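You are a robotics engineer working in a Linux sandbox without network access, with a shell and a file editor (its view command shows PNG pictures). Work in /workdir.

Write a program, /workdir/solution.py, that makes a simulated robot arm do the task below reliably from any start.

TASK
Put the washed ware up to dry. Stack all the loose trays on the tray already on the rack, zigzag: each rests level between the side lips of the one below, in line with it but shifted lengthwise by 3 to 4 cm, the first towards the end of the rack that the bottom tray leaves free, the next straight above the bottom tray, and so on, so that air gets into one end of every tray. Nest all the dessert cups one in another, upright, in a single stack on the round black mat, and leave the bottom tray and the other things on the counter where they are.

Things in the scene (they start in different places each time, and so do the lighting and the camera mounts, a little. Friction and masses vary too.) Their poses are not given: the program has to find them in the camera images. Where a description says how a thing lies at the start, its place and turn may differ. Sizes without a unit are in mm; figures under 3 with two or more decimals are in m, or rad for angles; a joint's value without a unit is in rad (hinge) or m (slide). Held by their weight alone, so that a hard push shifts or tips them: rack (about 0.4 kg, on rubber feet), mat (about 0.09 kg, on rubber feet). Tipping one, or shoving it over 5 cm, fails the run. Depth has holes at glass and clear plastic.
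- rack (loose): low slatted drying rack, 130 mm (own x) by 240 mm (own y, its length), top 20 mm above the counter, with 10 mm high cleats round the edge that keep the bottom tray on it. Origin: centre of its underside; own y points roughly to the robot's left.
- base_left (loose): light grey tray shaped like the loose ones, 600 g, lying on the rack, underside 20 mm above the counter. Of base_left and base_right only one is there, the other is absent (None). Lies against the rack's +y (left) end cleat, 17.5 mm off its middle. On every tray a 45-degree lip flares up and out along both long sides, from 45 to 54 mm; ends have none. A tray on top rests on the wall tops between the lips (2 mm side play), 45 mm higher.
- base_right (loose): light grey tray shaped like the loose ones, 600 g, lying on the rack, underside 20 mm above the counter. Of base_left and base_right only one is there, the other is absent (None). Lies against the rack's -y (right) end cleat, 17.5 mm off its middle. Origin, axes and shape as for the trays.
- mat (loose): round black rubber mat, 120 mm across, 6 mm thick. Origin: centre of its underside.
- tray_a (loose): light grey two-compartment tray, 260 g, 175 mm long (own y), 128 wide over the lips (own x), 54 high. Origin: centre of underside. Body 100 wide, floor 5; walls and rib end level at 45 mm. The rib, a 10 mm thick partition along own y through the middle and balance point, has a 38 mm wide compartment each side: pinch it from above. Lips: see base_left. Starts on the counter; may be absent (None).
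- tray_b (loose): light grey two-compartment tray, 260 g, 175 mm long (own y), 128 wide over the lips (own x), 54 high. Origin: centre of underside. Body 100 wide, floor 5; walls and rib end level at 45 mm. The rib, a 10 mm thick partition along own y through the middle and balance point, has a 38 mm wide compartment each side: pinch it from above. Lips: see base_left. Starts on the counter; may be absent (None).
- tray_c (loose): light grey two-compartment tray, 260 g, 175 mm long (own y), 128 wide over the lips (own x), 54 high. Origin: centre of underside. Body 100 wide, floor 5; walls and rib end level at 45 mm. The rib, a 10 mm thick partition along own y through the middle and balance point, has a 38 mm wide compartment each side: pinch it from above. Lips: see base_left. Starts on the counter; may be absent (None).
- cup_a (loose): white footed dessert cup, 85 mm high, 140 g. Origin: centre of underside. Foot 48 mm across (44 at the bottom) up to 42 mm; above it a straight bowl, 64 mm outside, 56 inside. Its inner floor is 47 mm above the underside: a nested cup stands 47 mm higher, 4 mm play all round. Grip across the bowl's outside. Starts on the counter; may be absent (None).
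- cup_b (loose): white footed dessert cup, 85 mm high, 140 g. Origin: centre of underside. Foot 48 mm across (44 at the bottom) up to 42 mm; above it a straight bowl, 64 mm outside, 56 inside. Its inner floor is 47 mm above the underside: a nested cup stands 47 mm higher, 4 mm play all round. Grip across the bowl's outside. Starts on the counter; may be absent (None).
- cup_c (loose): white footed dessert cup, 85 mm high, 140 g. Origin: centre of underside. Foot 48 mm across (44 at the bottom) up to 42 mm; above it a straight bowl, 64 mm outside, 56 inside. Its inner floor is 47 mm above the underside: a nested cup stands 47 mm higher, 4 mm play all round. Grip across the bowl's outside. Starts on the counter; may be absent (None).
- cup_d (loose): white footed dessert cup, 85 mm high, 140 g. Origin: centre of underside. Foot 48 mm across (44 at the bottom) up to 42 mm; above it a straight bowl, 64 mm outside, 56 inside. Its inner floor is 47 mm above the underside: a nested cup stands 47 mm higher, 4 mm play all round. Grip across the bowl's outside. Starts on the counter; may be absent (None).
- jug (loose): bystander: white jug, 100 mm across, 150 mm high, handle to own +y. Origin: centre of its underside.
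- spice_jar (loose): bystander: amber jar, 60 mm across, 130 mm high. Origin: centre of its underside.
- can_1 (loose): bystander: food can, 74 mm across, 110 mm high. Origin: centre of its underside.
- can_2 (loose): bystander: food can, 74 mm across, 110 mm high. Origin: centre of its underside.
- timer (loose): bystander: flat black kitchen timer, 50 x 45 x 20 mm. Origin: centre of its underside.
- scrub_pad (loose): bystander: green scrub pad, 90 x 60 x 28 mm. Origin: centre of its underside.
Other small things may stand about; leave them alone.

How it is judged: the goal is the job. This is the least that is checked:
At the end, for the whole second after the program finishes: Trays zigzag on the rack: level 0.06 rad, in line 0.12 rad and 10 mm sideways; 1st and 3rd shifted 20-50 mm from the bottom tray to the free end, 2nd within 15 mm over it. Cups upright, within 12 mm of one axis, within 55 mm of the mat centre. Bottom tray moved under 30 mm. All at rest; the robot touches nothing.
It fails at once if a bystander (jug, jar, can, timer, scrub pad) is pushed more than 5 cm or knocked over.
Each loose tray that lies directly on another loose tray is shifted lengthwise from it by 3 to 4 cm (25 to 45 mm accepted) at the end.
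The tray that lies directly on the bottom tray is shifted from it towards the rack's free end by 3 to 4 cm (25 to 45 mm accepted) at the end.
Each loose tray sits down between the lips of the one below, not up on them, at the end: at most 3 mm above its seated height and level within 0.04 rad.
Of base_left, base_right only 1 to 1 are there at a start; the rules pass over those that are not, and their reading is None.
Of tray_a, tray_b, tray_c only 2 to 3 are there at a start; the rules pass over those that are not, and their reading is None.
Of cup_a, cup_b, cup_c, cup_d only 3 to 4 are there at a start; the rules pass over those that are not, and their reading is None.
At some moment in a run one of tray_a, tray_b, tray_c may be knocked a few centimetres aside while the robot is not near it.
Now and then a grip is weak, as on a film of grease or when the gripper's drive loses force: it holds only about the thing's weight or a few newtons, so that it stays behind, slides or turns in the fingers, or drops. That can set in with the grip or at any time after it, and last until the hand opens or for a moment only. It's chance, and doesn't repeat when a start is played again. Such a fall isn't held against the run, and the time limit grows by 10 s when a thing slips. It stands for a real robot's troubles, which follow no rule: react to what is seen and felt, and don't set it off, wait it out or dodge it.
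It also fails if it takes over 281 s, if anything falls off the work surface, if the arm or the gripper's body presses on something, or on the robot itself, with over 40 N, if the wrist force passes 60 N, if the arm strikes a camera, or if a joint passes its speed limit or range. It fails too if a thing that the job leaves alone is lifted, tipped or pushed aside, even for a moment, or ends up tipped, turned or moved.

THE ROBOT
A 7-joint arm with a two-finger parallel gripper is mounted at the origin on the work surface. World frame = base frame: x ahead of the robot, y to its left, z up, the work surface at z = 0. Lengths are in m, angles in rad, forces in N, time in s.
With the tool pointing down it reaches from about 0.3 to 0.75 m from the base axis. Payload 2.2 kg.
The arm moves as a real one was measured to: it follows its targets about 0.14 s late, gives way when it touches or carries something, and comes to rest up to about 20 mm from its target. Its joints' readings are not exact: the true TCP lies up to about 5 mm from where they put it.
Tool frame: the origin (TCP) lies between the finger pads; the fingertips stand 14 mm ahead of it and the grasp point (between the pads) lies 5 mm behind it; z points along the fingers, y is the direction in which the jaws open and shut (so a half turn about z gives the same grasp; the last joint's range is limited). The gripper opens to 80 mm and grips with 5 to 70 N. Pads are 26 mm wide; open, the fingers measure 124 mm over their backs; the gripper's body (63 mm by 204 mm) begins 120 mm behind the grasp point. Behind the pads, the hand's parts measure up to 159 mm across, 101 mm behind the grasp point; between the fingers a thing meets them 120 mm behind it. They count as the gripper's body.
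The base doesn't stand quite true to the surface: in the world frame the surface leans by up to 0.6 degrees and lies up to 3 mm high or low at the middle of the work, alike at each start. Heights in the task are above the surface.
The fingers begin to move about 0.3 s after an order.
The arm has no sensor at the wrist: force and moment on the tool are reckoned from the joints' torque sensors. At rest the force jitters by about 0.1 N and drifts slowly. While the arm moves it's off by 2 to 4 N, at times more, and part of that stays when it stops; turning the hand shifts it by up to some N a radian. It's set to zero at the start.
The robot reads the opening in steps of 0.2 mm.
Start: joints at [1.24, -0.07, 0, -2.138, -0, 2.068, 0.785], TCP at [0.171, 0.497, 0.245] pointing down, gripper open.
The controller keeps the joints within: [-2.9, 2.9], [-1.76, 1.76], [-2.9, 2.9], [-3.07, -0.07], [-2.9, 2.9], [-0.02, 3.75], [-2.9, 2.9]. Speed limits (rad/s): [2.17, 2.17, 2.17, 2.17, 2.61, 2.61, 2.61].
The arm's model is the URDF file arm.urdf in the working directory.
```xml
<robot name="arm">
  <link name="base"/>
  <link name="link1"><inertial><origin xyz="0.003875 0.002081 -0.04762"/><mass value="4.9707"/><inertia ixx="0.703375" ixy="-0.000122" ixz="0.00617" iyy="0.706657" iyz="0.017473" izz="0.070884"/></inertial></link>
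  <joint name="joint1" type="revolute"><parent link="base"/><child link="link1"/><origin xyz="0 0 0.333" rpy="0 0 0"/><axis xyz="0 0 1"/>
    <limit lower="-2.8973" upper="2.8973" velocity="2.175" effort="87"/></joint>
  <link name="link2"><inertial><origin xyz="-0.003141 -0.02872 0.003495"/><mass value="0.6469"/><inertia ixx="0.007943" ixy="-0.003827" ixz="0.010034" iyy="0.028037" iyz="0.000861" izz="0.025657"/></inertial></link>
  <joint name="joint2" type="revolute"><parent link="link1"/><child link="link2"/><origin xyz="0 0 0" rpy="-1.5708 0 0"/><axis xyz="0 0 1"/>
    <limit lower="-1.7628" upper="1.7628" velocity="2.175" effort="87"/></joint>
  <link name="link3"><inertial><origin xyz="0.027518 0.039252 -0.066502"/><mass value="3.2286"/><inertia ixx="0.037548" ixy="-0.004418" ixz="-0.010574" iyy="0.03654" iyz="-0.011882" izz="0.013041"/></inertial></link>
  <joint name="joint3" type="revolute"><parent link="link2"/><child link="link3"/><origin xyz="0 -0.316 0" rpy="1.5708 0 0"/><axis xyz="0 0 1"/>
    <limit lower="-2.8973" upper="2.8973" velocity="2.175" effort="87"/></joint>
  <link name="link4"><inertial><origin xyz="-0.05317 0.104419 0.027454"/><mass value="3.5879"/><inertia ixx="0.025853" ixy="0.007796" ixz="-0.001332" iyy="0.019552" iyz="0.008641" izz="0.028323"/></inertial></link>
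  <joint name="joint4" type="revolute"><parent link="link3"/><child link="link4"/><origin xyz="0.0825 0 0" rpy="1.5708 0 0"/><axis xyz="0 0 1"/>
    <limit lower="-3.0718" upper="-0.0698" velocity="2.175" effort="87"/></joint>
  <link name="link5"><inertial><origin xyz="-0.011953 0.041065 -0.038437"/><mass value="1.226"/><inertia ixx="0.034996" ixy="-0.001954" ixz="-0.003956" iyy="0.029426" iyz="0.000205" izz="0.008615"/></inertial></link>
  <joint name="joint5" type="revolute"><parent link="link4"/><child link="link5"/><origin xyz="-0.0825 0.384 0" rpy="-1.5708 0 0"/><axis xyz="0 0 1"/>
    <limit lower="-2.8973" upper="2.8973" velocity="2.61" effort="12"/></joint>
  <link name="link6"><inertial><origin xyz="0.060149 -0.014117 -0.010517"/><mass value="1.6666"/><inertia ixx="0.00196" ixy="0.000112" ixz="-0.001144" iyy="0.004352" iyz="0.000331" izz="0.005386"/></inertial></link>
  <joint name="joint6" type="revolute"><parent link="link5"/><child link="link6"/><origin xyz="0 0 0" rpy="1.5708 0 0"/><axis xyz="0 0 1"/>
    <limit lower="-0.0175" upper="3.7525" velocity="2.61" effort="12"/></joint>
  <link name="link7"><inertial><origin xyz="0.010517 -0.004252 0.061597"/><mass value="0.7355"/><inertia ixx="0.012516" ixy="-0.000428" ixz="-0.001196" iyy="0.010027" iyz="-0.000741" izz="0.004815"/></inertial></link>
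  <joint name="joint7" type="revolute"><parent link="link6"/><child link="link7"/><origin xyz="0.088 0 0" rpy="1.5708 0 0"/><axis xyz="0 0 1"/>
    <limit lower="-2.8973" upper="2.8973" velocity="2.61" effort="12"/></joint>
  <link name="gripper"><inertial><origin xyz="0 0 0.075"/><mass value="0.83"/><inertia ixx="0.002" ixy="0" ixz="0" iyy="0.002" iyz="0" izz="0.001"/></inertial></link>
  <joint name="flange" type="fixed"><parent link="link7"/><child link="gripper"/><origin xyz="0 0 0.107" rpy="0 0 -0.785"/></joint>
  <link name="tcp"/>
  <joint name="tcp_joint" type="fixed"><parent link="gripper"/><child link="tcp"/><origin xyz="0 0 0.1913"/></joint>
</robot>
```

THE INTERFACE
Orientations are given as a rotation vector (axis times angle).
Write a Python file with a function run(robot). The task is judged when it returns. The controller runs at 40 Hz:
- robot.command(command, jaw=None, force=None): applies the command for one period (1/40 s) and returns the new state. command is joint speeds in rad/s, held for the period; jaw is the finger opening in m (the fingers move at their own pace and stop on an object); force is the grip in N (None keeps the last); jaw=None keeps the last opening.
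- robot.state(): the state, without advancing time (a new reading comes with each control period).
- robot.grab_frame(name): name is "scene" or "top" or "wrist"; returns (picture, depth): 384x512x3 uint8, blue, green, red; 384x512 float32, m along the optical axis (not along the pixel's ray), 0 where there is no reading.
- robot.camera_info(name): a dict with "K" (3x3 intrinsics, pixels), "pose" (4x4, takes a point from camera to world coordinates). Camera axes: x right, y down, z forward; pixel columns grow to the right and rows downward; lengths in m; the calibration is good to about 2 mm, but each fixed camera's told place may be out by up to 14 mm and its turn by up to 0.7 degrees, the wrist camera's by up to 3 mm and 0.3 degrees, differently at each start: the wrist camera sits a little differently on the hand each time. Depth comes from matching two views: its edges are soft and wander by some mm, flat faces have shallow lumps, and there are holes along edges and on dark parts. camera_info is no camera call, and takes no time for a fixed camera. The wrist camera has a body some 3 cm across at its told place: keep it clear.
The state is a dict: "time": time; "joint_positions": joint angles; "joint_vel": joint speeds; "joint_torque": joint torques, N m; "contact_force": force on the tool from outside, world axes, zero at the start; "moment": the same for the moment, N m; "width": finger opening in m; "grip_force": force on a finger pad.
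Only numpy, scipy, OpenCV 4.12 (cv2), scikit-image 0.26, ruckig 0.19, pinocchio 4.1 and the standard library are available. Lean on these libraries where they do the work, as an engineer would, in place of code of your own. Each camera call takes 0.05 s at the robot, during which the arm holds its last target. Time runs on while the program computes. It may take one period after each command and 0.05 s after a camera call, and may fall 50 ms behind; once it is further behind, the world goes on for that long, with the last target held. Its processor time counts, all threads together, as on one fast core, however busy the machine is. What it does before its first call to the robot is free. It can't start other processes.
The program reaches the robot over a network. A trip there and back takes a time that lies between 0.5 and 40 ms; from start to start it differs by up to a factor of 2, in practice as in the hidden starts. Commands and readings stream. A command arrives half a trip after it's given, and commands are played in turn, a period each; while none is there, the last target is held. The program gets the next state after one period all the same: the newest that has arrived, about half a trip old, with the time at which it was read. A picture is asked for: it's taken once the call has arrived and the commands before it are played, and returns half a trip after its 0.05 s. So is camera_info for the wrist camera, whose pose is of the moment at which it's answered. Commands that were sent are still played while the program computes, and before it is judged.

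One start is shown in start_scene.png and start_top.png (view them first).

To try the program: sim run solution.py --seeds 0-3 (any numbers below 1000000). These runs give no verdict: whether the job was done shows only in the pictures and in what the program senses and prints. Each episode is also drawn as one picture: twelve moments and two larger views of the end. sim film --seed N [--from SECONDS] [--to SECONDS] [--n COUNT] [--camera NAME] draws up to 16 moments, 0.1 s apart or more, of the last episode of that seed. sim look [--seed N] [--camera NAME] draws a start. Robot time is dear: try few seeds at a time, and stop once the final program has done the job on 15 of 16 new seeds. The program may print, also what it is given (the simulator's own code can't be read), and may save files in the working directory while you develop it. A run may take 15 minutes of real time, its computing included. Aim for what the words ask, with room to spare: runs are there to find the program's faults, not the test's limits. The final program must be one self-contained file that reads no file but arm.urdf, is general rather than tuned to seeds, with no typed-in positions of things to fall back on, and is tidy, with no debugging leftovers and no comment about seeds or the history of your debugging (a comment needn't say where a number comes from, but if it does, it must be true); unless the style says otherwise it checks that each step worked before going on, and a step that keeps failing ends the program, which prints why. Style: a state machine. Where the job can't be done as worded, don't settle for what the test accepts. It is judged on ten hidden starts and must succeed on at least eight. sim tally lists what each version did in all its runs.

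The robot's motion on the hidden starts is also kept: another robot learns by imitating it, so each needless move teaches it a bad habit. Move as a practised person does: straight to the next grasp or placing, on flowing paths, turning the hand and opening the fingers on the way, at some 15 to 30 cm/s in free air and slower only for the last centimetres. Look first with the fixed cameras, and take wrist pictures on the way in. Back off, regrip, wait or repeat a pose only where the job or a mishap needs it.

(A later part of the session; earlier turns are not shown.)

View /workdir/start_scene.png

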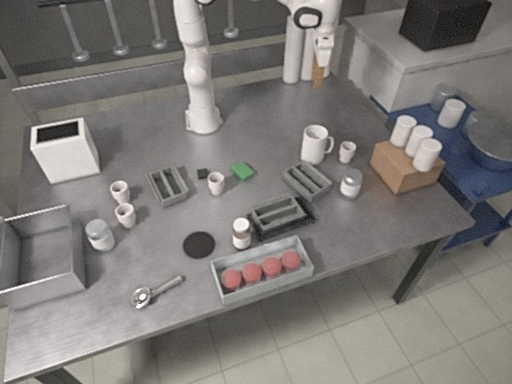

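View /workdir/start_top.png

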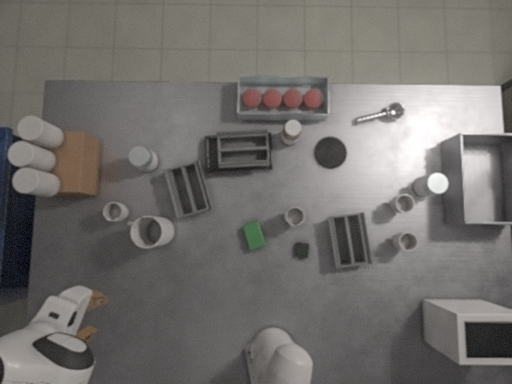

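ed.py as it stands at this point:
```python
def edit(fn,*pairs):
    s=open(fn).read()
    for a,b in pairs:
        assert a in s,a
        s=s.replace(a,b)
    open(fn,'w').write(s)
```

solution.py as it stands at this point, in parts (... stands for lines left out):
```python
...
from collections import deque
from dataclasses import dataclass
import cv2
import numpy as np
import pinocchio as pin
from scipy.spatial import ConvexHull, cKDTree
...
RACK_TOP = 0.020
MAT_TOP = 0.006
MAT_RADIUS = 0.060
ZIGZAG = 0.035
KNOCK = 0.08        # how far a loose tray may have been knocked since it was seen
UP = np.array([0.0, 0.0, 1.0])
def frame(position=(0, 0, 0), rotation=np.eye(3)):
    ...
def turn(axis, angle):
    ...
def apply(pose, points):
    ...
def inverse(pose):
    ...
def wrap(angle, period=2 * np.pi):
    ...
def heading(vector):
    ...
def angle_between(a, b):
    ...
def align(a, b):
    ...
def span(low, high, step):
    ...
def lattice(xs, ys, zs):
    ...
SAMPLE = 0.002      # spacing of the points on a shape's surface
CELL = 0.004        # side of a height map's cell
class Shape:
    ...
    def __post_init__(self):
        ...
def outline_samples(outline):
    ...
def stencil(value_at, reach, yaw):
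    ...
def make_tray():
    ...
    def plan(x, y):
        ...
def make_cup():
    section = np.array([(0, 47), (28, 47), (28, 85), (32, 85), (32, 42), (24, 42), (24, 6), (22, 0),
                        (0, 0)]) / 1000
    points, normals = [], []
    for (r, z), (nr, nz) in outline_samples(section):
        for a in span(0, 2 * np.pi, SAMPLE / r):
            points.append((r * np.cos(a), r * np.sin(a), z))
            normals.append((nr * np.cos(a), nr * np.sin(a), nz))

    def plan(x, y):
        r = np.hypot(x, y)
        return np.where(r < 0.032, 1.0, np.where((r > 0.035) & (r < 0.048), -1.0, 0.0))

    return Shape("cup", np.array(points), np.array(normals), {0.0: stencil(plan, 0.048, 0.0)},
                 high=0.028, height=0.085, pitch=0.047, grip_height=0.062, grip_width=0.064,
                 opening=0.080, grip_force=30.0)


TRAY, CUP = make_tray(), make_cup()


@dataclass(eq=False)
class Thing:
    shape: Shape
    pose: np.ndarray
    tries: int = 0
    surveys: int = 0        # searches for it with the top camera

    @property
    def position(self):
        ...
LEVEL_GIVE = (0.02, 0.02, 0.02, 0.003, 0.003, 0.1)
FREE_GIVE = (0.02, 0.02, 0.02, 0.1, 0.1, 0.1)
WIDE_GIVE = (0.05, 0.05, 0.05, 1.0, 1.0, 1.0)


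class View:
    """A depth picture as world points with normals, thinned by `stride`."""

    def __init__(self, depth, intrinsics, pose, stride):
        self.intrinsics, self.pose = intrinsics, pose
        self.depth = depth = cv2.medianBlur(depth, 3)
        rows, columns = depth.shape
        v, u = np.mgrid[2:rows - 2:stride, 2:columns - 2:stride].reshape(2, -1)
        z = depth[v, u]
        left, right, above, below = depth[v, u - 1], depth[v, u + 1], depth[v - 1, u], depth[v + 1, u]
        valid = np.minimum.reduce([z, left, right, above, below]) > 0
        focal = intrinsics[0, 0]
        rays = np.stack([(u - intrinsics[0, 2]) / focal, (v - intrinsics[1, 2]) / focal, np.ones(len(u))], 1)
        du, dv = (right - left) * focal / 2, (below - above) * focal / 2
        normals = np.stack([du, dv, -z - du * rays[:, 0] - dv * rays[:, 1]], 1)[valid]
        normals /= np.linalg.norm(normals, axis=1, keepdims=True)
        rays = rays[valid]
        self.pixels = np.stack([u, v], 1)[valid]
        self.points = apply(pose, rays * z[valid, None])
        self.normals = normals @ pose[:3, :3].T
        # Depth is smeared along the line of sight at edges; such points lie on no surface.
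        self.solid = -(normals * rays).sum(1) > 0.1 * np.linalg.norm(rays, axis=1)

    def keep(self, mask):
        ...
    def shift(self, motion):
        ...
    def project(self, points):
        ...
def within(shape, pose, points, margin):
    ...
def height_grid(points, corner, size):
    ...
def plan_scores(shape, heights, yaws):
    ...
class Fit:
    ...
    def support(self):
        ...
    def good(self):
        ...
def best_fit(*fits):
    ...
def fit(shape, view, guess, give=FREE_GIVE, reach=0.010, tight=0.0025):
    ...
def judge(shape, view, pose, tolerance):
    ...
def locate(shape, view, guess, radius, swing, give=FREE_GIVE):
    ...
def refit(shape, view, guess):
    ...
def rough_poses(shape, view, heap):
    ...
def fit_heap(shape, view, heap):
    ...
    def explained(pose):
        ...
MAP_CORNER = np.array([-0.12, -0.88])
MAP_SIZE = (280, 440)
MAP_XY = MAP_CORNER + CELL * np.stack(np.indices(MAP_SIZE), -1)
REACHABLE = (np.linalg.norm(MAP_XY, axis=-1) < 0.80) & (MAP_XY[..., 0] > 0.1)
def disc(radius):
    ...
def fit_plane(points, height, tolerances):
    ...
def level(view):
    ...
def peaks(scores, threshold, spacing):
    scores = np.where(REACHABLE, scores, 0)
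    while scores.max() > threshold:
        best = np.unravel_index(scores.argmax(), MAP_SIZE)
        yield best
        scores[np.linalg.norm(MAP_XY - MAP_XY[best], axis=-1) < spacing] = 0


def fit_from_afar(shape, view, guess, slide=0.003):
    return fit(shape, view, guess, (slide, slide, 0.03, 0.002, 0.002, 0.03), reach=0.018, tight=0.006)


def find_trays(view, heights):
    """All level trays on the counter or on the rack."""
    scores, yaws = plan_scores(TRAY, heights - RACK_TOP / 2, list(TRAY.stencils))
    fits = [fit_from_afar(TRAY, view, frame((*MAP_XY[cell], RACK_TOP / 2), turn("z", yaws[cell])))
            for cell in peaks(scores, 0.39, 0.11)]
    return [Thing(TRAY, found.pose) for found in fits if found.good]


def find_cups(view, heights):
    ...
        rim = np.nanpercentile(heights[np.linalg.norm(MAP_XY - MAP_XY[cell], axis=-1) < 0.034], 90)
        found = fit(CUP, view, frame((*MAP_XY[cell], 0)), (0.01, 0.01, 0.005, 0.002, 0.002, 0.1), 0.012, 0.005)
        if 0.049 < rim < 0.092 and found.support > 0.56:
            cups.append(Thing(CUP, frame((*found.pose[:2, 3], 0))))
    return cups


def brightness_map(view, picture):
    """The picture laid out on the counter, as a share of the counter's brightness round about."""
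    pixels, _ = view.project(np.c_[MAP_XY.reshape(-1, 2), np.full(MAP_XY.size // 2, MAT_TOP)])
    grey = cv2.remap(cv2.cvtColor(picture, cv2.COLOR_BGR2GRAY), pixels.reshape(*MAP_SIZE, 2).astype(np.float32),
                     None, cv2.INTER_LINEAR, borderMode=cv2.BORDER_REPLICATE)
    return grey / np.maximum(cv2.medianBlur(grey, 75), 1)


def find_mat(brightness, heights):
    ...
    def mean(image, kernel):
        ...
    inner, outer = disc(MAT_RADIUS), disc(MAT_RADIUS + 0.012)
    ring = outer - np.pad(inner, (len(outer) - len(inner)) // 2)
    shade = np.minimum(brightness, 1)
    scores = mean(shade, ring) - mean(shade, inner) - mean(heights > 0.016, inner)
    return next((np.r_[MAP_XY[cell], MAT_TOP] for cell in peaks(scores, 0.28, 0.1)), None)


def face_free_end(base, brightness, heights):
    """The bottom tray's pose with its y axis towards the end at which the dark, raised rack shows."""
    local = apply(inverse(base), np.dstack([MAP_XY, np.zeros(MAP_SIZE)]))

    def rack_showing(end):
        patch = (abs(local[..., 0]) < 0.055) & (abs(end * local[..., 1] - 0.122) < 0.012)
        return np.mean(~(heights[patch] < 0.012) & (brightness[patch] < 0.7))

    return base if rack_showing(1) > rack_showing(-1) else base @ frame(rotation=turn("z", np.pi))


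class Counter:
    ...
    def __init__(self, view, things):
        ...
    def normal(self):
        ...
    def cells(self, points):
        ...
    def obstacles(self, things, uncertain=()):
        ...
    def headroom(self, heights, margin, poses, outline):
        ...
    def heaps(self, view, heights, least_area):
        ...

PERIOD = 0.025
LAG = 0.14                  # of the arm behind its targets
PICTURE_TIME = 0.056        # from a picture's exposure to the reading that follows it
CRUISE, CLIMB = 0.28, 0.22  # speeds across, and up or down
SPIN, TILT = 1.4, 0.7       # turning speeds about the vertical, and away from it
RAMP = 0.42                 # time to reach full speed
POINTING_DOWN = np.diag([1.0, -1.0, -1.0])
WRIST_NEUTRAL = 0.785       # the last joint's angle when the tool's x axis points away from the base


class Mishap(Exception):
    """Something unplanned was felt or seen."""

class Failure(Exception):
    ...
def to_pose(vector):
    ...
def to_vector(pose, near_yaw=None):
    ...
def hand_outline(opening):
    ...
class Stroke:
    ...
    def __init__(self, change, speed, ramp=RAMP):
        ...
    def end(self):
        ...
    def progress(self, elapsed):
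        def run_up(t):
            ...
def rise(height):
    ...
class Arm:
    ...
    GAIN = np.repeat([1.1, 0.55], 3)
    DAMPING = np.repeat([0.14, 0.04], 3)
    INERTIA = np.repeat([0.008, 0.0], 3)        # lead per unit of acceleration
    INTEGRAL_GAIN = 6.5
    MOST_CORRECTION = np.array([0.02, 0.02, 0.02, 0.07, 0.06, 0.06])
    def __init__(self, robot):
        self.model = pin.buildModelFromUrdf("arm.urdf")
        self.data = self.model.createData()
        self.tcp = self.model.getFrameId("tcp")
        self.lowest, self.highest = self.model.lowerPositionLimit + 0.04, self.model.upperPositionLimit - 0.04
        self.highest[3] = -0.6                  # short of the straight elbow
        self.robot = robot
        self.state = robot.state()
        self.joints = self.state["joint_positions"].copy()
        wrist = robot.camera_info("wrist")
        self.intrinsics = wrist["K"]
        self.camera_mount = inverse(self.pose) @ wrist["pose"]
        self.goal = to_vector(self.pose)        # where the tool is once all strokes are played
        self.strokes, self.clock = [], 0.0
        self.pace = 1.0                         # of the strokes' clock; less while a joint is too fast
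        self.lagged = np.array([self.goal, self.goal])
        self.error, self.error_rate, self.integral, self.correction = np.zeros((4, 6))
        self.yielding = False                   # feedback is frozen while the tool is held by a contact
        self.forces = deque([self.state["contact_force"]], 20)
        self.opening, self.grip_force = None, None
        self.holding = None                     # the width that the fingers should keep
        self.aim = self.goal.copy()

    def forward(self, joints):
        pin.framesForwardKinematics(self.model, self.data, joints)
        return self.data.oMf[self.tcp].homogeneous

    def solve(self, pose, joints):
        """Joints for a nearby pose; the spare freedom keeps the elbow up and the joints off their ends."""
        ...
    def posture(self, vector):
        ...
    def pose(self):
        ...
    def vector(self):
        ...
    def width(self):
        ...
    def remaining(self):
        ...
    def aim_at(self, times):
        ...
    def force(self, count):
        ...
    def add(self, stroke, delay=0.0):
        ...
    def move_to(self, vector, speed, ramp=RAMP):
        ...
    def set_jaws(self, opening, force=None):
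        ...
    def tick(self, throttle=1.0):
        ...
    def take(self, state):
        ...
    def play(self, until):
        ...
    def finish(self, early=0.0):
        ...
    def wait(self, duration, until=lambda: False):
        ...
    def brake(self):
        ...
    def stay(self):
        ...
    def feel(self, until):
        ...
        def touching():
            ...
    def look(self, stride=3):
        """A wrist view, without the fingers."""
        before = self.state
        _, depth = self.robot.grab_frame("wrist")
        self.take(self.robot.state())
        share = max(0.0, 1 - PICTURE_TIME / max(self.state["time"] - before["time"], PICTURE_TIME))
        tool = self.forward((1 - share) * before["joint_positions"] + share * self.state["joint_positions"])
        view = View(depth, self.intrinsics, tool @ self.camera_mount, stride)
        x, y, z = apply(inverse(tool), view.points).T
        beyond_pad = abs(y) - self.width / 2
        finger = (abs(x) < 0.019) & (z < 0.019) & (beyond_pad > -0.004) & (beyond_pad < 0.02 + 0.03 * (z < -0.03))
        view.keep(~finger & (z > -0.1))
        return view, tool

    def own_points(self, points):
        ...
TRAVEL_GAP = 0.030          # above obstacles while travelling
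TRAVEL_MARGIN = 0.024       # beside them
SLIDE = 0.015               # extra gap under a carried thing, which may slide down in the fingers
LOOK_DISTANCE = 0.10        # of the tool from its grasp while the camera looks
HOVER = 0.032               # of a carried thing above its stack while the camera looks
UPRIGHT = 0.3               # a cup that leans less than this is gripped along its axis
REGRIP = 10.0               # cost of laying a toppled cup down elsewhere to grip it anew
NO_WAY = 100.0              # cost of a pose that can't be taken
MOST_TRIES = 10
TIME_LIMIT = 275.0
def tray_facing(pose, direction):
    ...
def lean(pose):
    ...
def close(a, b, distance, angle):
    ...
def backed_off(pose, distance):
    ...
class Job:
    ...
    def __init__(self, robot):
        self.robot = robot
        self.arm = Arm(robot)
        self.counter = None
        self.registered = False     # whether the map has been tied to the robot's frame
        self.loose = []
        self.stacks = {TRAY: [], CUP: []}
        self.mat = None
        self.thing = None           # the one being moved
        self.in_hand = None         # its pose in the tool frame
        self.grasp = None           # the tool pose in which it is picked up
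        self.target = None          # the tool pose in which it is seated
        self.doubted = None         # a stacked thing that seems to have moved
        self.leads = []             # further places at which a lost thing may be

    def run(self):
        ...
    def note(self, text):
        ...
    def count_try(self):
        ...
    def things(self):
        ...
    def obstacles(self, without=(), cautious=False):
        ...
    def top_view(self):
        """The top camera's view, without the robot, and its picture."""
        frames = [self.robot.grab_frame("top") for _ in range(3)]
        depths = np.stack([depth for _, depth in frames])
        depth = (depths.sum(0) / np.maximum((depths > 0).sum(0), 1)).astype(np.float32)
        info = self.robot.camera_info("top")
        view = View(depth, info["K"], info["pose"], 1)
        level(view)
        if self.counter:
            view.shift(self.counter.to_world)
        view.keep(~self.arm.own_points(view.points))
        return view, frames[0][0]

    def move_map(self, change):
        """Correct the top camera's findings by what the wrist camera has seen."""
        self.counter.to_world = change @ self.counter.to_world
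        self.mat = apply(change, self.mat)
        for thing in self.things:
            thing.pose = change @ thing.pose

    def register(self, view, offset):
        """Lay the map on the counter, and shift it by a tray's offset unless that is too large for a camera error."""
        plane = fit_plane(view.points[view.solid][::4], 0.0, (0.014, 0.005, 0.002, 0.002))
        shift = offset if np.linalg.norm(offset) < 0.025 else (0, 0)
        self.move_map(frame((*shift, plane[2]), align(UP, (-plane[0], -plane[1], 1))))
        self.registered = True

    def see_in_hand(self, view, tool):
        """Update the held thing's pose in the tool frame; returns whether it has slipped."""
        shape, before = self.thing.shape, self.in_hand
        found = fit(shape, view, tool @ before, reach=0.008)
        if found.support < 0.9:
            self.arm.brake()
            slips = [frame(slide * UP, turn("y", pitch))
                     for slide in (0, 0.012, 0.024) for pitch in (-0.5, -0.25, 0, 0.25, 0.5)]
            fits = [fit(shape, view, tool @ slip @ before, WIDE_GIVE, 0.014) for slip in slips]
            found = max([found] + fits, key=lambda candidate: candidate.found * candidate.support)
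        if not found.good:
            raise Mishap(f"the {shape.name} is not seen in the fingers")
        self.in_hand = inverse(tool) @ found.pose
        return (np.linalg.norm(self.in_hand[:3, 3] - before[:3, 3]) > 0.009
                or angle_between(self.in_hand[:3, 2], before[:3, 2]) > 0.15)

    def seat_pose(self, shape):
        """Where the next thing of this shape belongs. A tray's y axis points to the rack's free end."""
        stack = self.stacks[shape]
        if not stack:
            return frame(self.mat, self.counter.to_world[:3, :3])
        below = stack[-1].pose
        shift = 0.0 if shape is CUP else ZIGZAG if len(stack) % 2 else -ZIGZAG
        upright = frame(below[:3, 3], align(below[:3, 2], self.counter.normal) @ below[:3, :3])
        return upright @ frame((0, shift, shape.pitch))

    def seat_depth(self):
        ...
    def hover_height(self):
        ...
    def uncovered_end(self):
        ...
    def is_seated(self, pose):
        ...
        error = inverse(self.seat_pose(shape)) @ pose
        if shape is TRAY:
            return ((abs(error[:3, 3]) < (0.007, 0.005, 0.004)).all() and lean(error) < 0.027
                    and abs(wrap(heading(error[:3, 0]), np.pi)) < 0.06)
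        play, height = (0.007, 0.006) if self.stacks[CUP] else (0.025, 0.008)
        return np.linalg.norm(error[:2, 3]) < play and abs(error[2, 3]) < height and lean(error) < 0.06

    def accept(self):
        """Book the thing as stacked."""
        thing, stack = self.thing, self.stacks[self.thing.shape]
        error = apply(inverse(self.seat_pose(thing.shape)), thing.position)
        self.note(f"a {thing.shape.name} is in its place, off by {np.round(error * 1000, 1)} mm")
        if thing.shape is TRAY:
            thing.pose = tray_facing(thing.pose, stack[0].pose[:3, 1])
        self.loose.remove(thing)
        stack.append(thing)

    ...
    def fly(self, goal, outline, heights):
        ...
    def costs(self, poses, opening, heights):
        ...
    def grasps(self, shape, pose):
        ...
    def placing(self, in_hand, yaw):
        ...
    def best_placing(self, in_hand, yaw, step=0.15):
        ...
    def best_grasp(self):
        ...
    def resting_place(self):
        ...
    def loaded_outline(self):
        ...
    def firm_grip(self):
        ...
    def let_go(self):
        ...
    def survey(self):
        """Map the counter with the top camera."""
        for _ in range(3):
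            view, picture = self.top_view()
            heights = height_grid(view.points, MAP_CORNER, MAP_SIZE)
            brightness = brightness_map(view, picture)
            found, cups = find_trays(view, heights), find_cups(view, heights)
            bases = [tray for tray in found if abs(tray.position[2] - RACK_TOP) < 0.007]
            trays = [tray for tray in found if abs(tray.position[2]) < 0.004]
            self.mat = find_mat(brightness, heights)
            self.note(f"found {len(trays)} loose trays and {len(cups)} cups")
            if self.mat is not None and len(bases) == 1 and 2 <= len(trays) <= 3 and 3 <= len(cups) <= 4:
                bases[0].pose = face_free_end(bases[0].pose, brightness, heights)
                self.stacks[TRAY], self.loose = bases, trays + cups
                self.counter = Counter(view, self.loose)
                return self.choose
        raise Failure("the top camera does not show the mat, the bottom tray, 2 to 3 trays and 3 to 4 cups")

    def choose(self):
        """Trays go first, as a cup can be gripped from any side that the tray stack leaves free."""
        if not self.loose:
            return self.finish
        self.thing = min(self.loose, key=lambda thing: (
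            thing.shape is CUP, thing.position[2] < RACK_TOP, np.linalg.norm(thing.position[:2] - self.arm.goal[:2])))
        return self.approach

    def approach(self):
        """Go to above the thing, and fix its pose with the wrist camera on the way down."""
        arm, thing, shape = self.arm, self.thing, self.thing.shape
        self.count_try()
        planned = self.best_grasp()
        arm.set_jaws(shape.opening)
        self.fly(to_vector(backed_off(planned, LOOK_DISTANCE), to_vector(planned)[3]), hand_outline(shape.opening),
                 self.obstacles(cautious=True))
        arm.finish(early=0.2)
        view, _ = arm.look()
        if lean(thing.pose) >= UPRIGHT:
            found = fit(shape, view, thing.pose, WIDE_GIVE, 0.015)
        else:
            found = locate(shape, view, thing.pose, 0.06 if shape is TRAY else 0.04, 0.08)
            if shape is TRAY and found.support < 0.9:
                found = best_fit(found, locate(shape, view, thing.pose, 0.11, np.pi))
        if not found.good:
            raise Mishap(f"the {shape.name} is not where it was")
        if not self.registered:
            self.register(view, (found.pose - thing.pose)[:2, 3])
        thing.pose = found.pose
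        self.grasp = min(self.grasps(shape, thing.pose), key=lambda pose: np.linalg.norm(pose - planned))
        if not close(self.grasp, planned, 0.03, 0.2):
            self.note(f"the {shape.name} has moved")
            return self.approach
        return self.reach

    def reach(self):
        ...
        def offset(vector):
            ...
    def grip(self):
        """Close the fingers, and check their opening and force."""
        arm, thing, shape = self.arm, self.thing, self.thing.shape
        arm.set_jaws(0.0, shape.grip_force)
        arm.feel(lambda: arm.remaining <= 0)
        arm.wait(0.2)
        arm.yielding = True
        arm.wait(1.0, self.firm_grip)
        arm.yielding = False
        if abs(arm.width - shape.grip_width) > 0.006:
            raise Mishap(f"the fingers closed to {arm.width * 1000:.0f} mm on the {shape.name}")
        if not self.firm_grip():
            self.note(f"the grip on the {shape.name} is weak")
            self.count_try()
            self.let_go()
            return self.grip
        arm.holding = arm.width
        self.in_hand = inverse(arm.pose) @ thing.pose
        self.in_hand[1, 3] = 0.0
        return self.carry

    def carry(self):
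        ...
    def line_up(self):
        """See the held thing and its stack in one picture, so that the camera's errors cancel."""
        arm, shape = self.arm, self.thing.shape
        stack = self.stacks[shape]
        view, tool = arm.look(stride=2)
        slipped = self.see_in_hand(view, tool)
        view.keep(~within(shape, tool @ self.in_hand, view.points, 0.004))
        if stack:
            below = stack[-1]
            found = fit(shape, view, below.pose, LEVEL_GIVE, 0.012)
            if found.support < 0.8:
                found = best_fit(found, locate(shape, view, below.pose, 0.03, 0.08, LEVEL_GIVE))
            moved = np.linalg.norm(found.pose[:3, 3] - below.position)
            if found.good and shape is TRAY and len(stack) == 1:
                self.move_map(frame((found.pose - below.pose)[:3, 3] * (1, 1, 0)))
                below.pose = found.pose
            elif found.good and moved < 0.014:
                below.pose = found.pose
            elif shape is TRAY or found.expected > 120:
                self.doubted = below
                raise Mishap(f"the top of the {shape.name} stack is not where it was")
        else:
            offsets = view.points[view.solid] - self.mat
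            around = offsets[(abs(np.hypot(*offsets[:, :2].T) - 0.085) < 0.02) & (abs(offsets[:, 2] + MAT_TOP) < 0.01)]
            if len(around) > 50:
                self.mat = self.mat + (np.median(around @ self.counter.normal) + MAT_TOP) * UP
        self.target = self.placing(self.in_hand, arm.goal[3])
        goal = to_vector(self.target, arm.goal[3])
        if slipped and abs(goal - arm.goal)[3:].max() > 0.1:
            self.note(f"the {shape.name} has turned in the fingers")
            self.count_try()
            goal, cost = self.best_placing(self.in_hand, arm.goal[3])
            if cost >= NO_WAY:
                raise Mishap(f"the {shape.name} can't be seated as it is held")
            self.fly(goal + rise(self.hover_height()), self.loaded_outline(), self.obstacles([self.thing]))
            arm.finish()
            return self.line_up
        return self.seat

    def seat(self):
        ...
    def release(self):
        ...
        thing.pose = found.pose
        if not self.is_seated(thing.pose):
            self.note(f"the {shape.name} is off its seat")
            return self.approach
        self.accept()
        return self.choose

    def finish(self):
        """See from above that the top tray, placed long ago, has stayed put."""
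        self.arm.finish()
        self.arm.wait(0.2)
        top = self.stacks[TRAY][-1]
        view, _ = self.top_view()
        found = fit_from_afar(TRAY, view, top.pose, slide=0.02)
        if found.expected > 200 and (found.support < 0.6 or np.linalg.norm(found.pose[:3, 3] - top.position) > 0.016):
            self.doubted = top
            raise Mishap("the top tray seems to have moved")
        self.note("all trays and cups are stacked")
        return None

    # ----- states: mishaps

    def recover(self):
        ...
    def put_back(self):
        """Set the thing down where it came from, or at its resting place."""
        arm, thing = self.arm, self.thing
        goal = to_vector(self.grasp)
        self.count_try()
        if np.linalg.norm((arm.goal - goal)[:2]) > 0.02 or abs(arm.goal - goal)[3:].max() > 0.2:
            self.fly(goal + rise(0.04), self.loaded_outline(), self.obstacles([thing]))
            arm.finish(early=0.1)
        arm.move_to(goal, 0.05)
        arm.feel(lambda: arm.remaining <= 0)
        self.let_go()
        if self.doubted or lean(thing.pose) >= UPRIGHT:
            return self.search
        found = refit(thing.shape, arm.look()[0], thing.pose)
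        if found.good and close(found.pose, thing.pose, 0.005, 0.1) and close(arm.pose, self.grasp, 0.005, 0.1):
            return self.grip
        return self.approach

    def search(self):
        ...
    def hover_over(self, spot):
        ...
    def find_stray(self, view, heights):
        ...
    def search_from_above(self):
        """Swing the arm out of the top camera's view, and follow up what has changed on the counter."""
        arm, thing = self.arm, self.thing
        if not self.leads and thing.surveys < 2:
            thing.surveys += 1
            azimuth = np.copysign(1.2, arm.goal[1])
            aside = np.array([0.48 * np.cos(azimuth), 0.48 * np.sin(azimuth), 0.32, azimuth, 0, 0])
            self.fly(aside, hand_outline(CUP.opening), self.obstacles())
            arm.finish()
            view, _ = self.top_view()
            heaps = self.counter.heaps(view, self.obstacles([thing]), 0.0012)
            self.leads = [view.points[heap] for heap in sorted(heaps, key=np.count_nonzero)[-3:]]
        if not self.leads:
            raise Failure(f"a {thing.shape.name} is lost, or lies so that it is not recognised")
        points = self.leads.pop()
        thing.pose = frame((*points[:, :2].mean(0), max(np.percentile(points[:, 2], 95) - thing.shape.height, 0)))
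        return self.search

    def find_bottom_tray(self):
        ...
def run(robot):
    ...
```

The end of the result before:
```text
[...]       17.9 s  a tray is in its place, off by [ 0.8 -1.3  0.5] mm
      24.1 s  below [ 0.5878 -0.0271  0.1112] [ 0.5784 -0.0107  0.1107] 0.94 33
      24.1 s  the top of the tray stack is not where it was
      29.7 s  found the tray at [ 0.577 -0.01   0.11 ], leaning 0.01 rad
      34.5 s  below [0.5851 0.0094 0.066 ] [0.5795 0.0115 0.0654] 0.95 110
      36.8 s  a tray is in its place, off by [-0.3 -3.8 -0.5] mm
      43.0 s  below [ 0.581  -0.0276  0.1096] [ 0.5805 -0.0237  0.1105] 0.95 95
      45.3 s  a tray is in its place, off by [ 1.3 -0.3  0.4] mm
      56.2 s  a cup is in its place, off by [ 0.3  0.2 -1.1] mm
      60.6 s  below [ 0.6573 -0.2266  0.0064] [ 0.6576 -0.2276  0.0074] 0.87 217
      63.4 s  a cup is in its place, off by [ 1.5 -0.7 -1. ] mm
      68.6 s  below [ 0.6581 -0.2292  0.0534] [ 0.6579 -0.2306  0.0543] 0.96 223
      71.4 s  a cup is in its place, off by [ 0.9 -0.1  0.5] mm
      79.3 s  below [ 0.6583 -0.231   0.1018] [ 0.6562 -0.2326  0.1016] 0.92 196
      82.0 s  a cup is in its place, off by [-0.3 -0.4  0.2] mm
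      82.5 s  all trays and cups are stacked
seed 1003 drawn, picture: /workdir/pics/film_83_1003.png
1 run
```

```bash
cd /workdir; cat > a12.py <<'E'
import os; os.environ['OMP_NUM_THREADS']='1'
from solution import *
import pickle,glob
def fing(dep,K,M):
    v=View(dep,K,M,2); P=v.points; N=v.normals
    k=(P[:,2]>-.095)&(P[:,2]<-.04)&(abs(P[:,0])<.022)&(abs(P[:,1])<.09)
    f=k&(N[:,0]>.85); return np.median(P[f,0])*1e3,np.percentile(P[f,0],75)*1e3,f.sum()
X=[]
for f in sorted(glob.glob('data/g_*.pkl')):
    d=pickle.load(open(f,'rb'))
    class R:
        i=0
        def state(s): return d['state']
        def camera_info(s,n): return d[n+'_info']
        def grab_frame(s,n): s.i+=1; return d[n][s.i%3]
    j=Job(R()); j.note=lambda t:0; j.survey(); X.append([fing(x[1],j.arm.intrinsics,j.arm.camera_mount) for x in d['wrist']])
    for t in [t for t in j.loose if t.shape is CUP]: t.pose=j.seat_pose(CUP); j.thing=t; j.accept()
    cs=[]
    for t in list(j.loose):
        j.thing=t; P=j.grasps(TRAY,t.pose); c=j.costs(P,.027,j.obstacles([t]))[1]; ih=inverse(P[0])@t.pose
        c2=j.costs([j.placing(ih,0)],.027,j.obstacles([t]+j.stacks[TRAY]))[1]; c3=j.costs([j.placing(ih,0)],.027,j.obstacles([t]+j.stacks[TRAY]+j.stacks[CUP]))[1]
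        cs.append((round(c.min(),1),round((c2-c3).min(),1))); t.pose=j.seat_pose(TRAY); j.accept()
    if np.max(cs)>.1: print(f,np.array(cs).tolist())
X=np.array(X); print(X.mean((0,1)),X.mean(1).std(0),X.std(1).mean(0),X[:,0,0].min(),X[:,0,0].max())
for f in sorted(glob.glob('data/r_2*.pkl')):
    try: log,fr,info=pickle.load(open(f,'rb'))
    except Exception: continue
    W=[x for x in fr if x[0]=='wrist']; o=[]
    for a,b in zip(W,W[1:]):
        if len(a[4])==len(b[4]) and a[2]['grip_force']>35:
            for (n,p),(n2,p2) in zip(a[4],b[4]):
                if n=='tray' and p[2,3]>.05 and 0<abs(p-p2).max()<.02 and abs(p2-p)[2,3]>1e-6:
                    T=j.arm.forward(a[2]['joint_positions']); o.append((T[:3,:3].T@(p2-p)[:3,3]*1e3).round(1).tolist())
    print(f[-10:],[round(fing(w[1][1].astype('f4')/2e4,info['wrist']['K'],w[6])[0],1) for w in (W[0],W[1],W[-1])],o)
E
python3 a12.py
```

```text
data/g_1799217368532.pkl [[3.1, 0.0], [0.0, 0.0], [0.0, 0.0]]
data/g_1799217376918.pkl [[0.0, 0.0], [0.8, 0.0], [0.0, 0.0]]
data/g_1799219184778.pkl [[0.0, 0.0], [0.0, 0.0], [1.0, 0.0]]
data/g_1799219187507.pkl [[0.0, 0.0], [0.0, 0.0], [0.7, 0.0]]
data/g_1799219222756.pkl [[10.1, 0.0], [0.0, 0.0]]
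data/g_1799219224478.pkl [[0.0, 0.0], [0.0, 0.0], [30.4, 0.0]]
data/g_1799219236072.pkl [[0.0, 0.0], [1.0, 0.0]]
[  11.98071246   12.27786746 1874.15      ] [ 1.28189448  1.28746022 46.89438192] [1.33857299e-02 1.13728824e-02 1.79728718e+01] 9.704876591198452 14.788389123567642
295552.pkl [np.float64(12.6), np.float64(12.6), np.float64(12.6)] [[-0.5, 0.4, -0.5]]
295760.pkl [np.float64(11.9), np.float64(11.8), np.float64(11.9)] [[-2.3, 1.2, -0.4], [-2.1, 0.6, 0.8]]
295811.pkl [np.float64(13.3), np.float64(13.3), np.float64(13.3)] [[1.7, 0.6, 0.2]]
295946.pkl [np.float64(11.2), np.float64(11.1), np.float64(11.1)] [[-1.8, 0.8, -0.1], [-2.2, 1.4, -1.3]]
428389.pkl [np.float64(14.6), np.float64(14.6), np.float64(14.6)] [[4.4, -4.2, 0.5]]
487125.pkl [np.float64(10.9), np.float64(10.9), np.float64(11.0)] []
535271.pkl [np.float64(9.8), np.float64(9.9), np.float64(9.8)] [[-5.6, -1.7, 0.9], [-6.0, -7.7, -0.4]]
536647.pkl [np.float64(12.5), np.float64(12.5), np.float64(12.6)] [[0.3, 4.3, 0.3]]
891441.pkl [np.float64(11.1), np.float64(11.0), np.float64(11.0)] [[6.5, -1.1, 1.8], [-3.2, 0.7, -1.1]]
891908.pkl [np.float64(13.4), np.float64(13.4), np.float64(13.4)] [[2.2, -1.7, 0.1], [3.3, -1.8, -0.4]]
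892026.pkl [np.float64(10.9), np.float64(10.9), np.float64(10.9)] [[-2.0, 0.1, -2.2], [-2.7, 1.1, -0.1]]
892466.pkl [np.float64(13.5), np.float64(13.5), np.float64(13.5)] [[1.5, 5.0, 1.3], [2.0, 4.2, 0.7]]
488149.pkl [np.float64(10.4), np.float64(10.5), np.float64(10.4)] [[-4.1, 1.1, 0.3], [-9.4, 0.1, 0.8], [2.5, -5.4, 0.6], [-3.9, 0.3, -0.8]]
```

```bash
cd /workdir; cp solution.py v1.py; python3 - <<'E'
from ed import edit
def between(fn,a,b,new):
    s=open(fn).read(); i=s.index(a); j=s.index(b,i); open(fn,'w').write(s[:i]+new+s[j:])
F='solution.py'
edit(F,
("    surveys: int = 0        # searches for it with the top camera\n","    surveys: int = 0        # searches for it with the top camera\n    home: np.ndarray = None     # where it last stood on the counter\n"),
("    tries: int = 0\n    surveys: int = 0        #","    tries: int = 0\n    surveys: int = 0            #"),
("POINTING_DOWN = np","FINGER_FACE = 0.0124        # tool x of the fingers' faces that the wrist camera sees\nPOINTING_DOWN = np"),
("""        self.camera_mount = inverse(self.pose) @ wrist["pose"]
""","""        self.camera_mount = self.true_mount(inverse(self.pose) @ wrist["pose"])
"""),
("    def forward(self, joints):",'''    def true_mount(self, told):
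        """The wrist camera's pose in the tool frame, shifted so that it sees the open fingers where they are."""
        view = View(self.robot.grab_frame("wrist")[1], self.intrinsics, told, 2)
        view.keep((abs(view.points - (0, 0, -0.0675)) < (0.022, 0.09, 0.0275)).all(1))
        (x, y, _), (nx, ny, _) = view.points.T, view.normals.T
        inner = abs(abs(y) - self.width / 2) < 0.006
        faces = x[nx > 0.85], y[inner & (ny > 0.85) & (y < 0)], y[inner & (ny < -0.85) & (y > 0)]
        if min(map(len, faces)) < 20:
            return told
        front, left, right = map(np.median, faces)
        return frame((FINGER_FACE - front, -(left + right) / 2, 0)) @ told

    def forward(self, joints):'''),
("""        _, depth = self.robot.grab_frame("wrist")
""","""        picture, depth = self.robot.grab_frame("wrist")
"""),
("tool @ self.camera_mount, stride)","tool @ self.camera_mount, stride, picture)"),
("pose, stride):\n        self.intrinsics, self.pose = intrinsics, pose","pose, stride, picture=None):\n        self.intrinsics, self.pose, self.picture = intrinsics, pose, picture"),
("def brightness_map(view, picture):","def brightness_map(view):"),
("""    grey = cv2.remap(cv2.cvtColor(picture, cv2.COLOR_BGR2GRAY), pixels.reshape(*MAP_SIZE, 2).astype(np.float32),
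""","""    grey = cv2.remap(cv2.cvtColor(view.picture, cv2.COLOR_BGR2GRAY), pixels.reshape(*MAP_SIZE, 2).astype(np.float32),
"""),
("brightness_map(view, picture)","brightness_map(view)"),
('info["pose"], 1)','info["pose"], 1, frames[0][0])'),
("        return view, frames[0][0]\n","        return view\n"),
("view, picture = self.top_view()","view = self.top_view()"),("view, _ = self.top_view()","view = self.top_view()"),
("without the robot, and its picture.","without the robot."),
("def face_free_end(",'''def refine_mat(view, centre):
    """The mat's centre from a close view, in which a held cup hides a part of it."""
    distance = np.linalg.norm(MAP_XY - centre[:2], axis=-1)
    dark = ((brightness_map(view) < 0.55) & (distance < 2 * MAT_RADIUS)).astype(np.uint8)
    _, patches = cv2.connectedComponents(cv2.morphologyEx(dark, cv2.MORPH_OPEN, disc(CELL)))
    labels = patches[(patches > 0) & (distance < MAT_RADIUS)]
    if len(labels):
        middle, radius = cv2.minEnclosingCircle(MAP_XY[patches == np.bincount(labels).argmax()].astype(np.float32))
        if abs(radius - MAT_RADIUS) < CELL:
            centre = np.r_[middle, centre[2]]
    offsets = view.points[view.solid] - centre + MAT_TOP * UP
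    around = offsets[(abs(np.hypot(*offsets[:, :2].T) - 0.085) < 0.02) & (abs(offsets[:, 2]) < 0.01), 2]
    return centre + np.median(around) * UP if len(around) > 50 else centre


def face_free_end('''),
("        self.registered = False     # whether the map has been tied to the robot's frame\n","        self.levelled = False       # whether the map has the counter's lean in the robot's frame\n        self.cramped = []           # trays that the finished cup stack would leave too little room at\n"),
("""        if not self.registered:
            self.register(view, (found.pose - thing.pose)[:2, 3])
""","""        if thing.tries == 1:
            self.register(view, found.pose)
"""),
("""                self.counter = Counter(view, self.loose)
""","""                self.counter = Counter(view, self.loose)
                cup_stack = self.counter.obstacles([Thing(CUP, frame(self.mat + (len(cups) - 1) * CUP.pitch * UP))])
                self.cramped = [tray for tray in trays
                                if self.costs(self.grasps(TRAY, tray.pose), TRAY.opening, cup_stack)[1].min() > 1.5]
"""),
('"""Trays go first, as a cup can be gripped from any side that the tray stack leaves free."""','"""Trays go last, to be finished and checked at the end, unless the cup stack would be in their way."""'),
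("""            thing.shape is CUP, thing.position[2] < RACK_TOP, np.linalg.norm(thing.position[:2] - self.arm.goal[:2])))""",
"""            thing not in self.cramped, thing.shape is TRAY, np.linalg.norm(thing.position[:2] - self.arm.goal[:2])))"""),
("""        arm.holding = arm.width
""","""        if lean(thing.pose) < 0.1 and thing.position[2] < RACK_TOP:
            thing.home = thing.pose
        arm.holding = arm.width
"""),
("""        goal = to_vector(self.grasp)
        self.count_try()
""","""        if self.doubted and thing.position[2] > RACK_TOP and thing.home is not None:
            thing.pose = thing.home
            self.grasp = self.best_grasp()
        goal = to_vector(self.grasp)
        self.count_try()
"""),
('"""Set the thing down where it came from, or at its resting place."""','"""Set the thing down where it came from or at its resting place, but not on a stack in doubt."""'),
("    def seat_pose(self, shape):\n","    def seat_pose(self, shape, level=None):\n"),
('''"""Where the next thing of this shape belongs. A tray's y axis points to the rack's free end."""
        stack = self.stacks[shape]
''','''"""Where the next thing, or that at a given level, belongs. A tray's y axis points to the free end."""
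        stack = self.stacks[shape][:level]
'''),
("def fit_from_afar(shape, view, guess, slide=0.003):\n    return fit(shape, view, guess, (slide, slide, 0.03, 0.002, 0.002, 0.03), reach=0.018, tight=0.006)\n\n\n",""),
("""    fits = [fit_from_afar(TRAY, view, frame((*MAP_XY[cell], RACK_TOP / 2), turn("z", yaws[cell])))
            for cell in peaks(scores, 0.39, 0.11)]
""","""    guesses = [frame((*MAP_XY[cell], RACK_TOP / 2), turn("z", yaws[cell])) for cell in peaks(scores, 0.39, 0.11)]
    fits = [fit(TRAY, view, guess, (0.003, 0.003, 0.03, 0.002, 0.002, 0.03), 0.018, 0.006) for guess in guesses]
"""),
)
between(F,"    def move_map(","    def see_in_hand",'''    def register(self, view, seen):
        """Correct the top camera's findings by the counter and the thing, as the wrist camera sees them."""
        offset = (seen - self.thing.pose)[:2, 3]
        bare_rack = len(self.stacks[TRAY]) == 1
        trusted = self.thing.shape is CUP or (bare_rack and np.linalg.norm(offset) < 0.025)
        change = frame((*(offset * trusted), 0))
        if not self.levelled:
            plane = fit_plane(view.points[view.solid][::4], 0.0, (0.014, 0.005, 0.002, 0.002))
            change = change @ frame(plane[2] * UP, align(UP, (-plane[0], -plane[1], 1)))
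            self.levelled = True
        self.counter.to_world = change @ self.counter.to_world
        for thing in self.loose + (self.stacks[TRAY] if bare_rack else []):
            thing.pose = change @ thing.pose
        if not self.stacks[CUP]:
            self.mat = apply(change, self.mat)

''')
between(F,"            moved = np.linalg.norm(found.pose[:3, 3] - below.position)","        self.target = self.placing",'''            if found.good and self.has_stayed(found.pose):
                below.pose = found.pose
            elif shape is TRAY or found.expected > 120:
                self.doubted = below
                raise Mishap(f"the top of the {shape.name} stack is not where it was")
        else:
            self.mat = refine_mat(view, self.mat)
''')
edit(F,("    def accept(self):",'''    def has_stayed(self, pose):
        """Whether the top of the thing's stack, now seen in this pose, is still in its place."""
        stack = self.stacks[self.thing.shape]
        if self.thing.shape is CUP:
            return np.linalg.norm(pose[:3, 3] - stack[-1].position) < 0.014
        return len(stack) == 1 or (abs(apply(inverse(self.seat_pose(TRAY, -1)), pose[:3, 3]))
                                   < (0.012, 0.0055, 0.005)).all()

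    def accept(self):'''))
between(F,"    def finish(self):\n        \"\"\"See from",'        self.note("all trays','''    def finish(self):
        """See from above that the cup stack, built earlier, still stands."""
        self.arm.finish()
        self.arm.wait(0.2)
        top, view = self.stacks[CUP][-1], self.top_view()
        pixels, (expected,) = view.project(apply(top.pose, np.array([CUP.pitch * UP])))
        depths = cv2.getRectSubPix(view.depth, (15, 15), tuple(pixels[0]))
        if (depths > expected + 0.04).mean() > 0.9:
            self.doubted = top
            raise Mishap("the top cup is not on its stack")
''')
E
awk 'length>120{print FILENAME": "FNR}' solution.py; cat > a13.py <<'E'
import os; os.environ['OMP_NUM_THREADS']='1'
from solution import *
import pickle,glob,time
for f in sorted(glob.glob('data/r_2*.pkl')):
    try: log,fr,info=pickle.load(open(f,'rb'))
    except Exception: continue
    W=[x for x in fr if x[0]=='wrist']
    class R:
        i=-1; st=fr[0][2]; cur=None
        def state(s): return s.st
        def camera_info(s,n): return info[n]
        def grab_frame(s,n):
            s.i+=1; x=s.cur or (fr[s.i%3] if n=='top' else [w for w in W if w[2]['width']>.079][0]); p,d=x[1]
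            if s.cur: s.st=x[3]
            return cv2.resize(p,(512,384)),d.astype('f4')/2e4
    r=R(); j=Job(r); j.note=lambda t:0; j.survey(); print(f[-10:],((j.arm.camera_mount-W[0][6])[:3,3]*1e3).round(1),len(j.cramped),end=' ')
    for w in W:
        T=j.arm.forward(w[2]['joint_positions']); m=apply(w[7],j.mat)
        if w[2]['grip_force']>25 and w[2]['width']>.05 and np.linalg.norm(T[:2,3]-m[:2])<.03 and T[2,3]<.12:
            r.cur=w; j.arm.state=w[2]; v,_=j.arm.look(2); t=time.time(); a=refine_mat(v,m); t=time.time()-t; print(((a-m)*1e3).round(1),((refine_mat(v,m+[.015,-.015,0])-m)*1e3).round(1),'%.0fms'%(t*1e3),end=' ')
    print()
E
python3 a13.py
```

```text
295552.pkl [-0.2 -0.4  0. ] 0 [ 0.   0.  -4.5] [ 15.  -15.    0.8] 17ms 
295760.pkl [ 0.5 -0.6  0. ] 0 [ 0.2  5.7 -0.3] [ 0.2  5.7 -0.3] 16ms 
295811.pkl [-0.9 -0.3 -0. ] 0 
295946.pkl [ 1.2 -0.6  0. ] 0 [0.  0.  1.7] [ 15. -15.   2.] 16ms [0. 0. 1.] [ 15.  -15.    1.2] 16ms [0.  0.  1.6] [ 15.  -15.    1.8] 15ms [0.  0.  1.8] [ 15. -15.   2.] 17ms [0.  0.  1.6] [ 15.  -15.    1.8] 18ms [0. 0. 1.] [ 15.  -15.    1.2] 16ms [0.  0.  1.6] [ 15.  -15.    1.8] 17ms [0. 0. 1.] [ 15.  -15.    1.2] 17ms [0.  0.  1.6] [ 15.  -15.    1.8] 17ms [0. 0. 1.] [ 15.  -15.    1.2] 16ms [0.  0.  1.7] [ 15.  -15.    1.9] 17ms [0.  0.  1.7] [ 15.  -15.    1.9] 18ms [0.  0.  1.7] [ 15.  -15.    1.9] 17ms [0. 0. 1.] [ 15.  -15.    1.2] 17ms [0.  0.  1.6] [ 15.  -15.    1.8] 16ms 
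428389.pkl [-2.2  1.9  0. ] 0 [-2.9  5.2 -0.9] [-2.9  5.2 -0.9] 16ms 
487125.pkl [1.5 1.5 0. ] 0 
535271.pkl [ 2.6  0.3 -0. ] 0 [ 6.8  7.9 -0.1] [ 6.8  7.9 -0.1] 18ms 
536647.pkl [-0.2 -2.  -0. ] 0 [ 7.1  3.4 -0. ] [ 7.1  3.4 -0. ] 16ms 
891441.pkl [ 1.4 -0.8 -0. ] 0 [0.  0.  0.1] [ 15.  -15.    0.3] 16ms 
891908.pkl [-1.   1.1  0. ] 0 [ 1.1  3.  -0.2] [ 1.1  3.  -0.2] 16ms 
892026.pkl [ 1.5 -0.5 -0. ] 0 [0.  0.  1.3] [ 15.  -15.    1.5] 17ms 
892466.pkl [-1.1 -2.2 -0. ] 0 [ 0.   0.  -1.3] [ 15.  -15.   -1.2] 15ms 
488149.pkl [ 2.  -0.7  0. ] 0 [3.8 1.  1.6] [3.8 1.  1.6] 16ms
```

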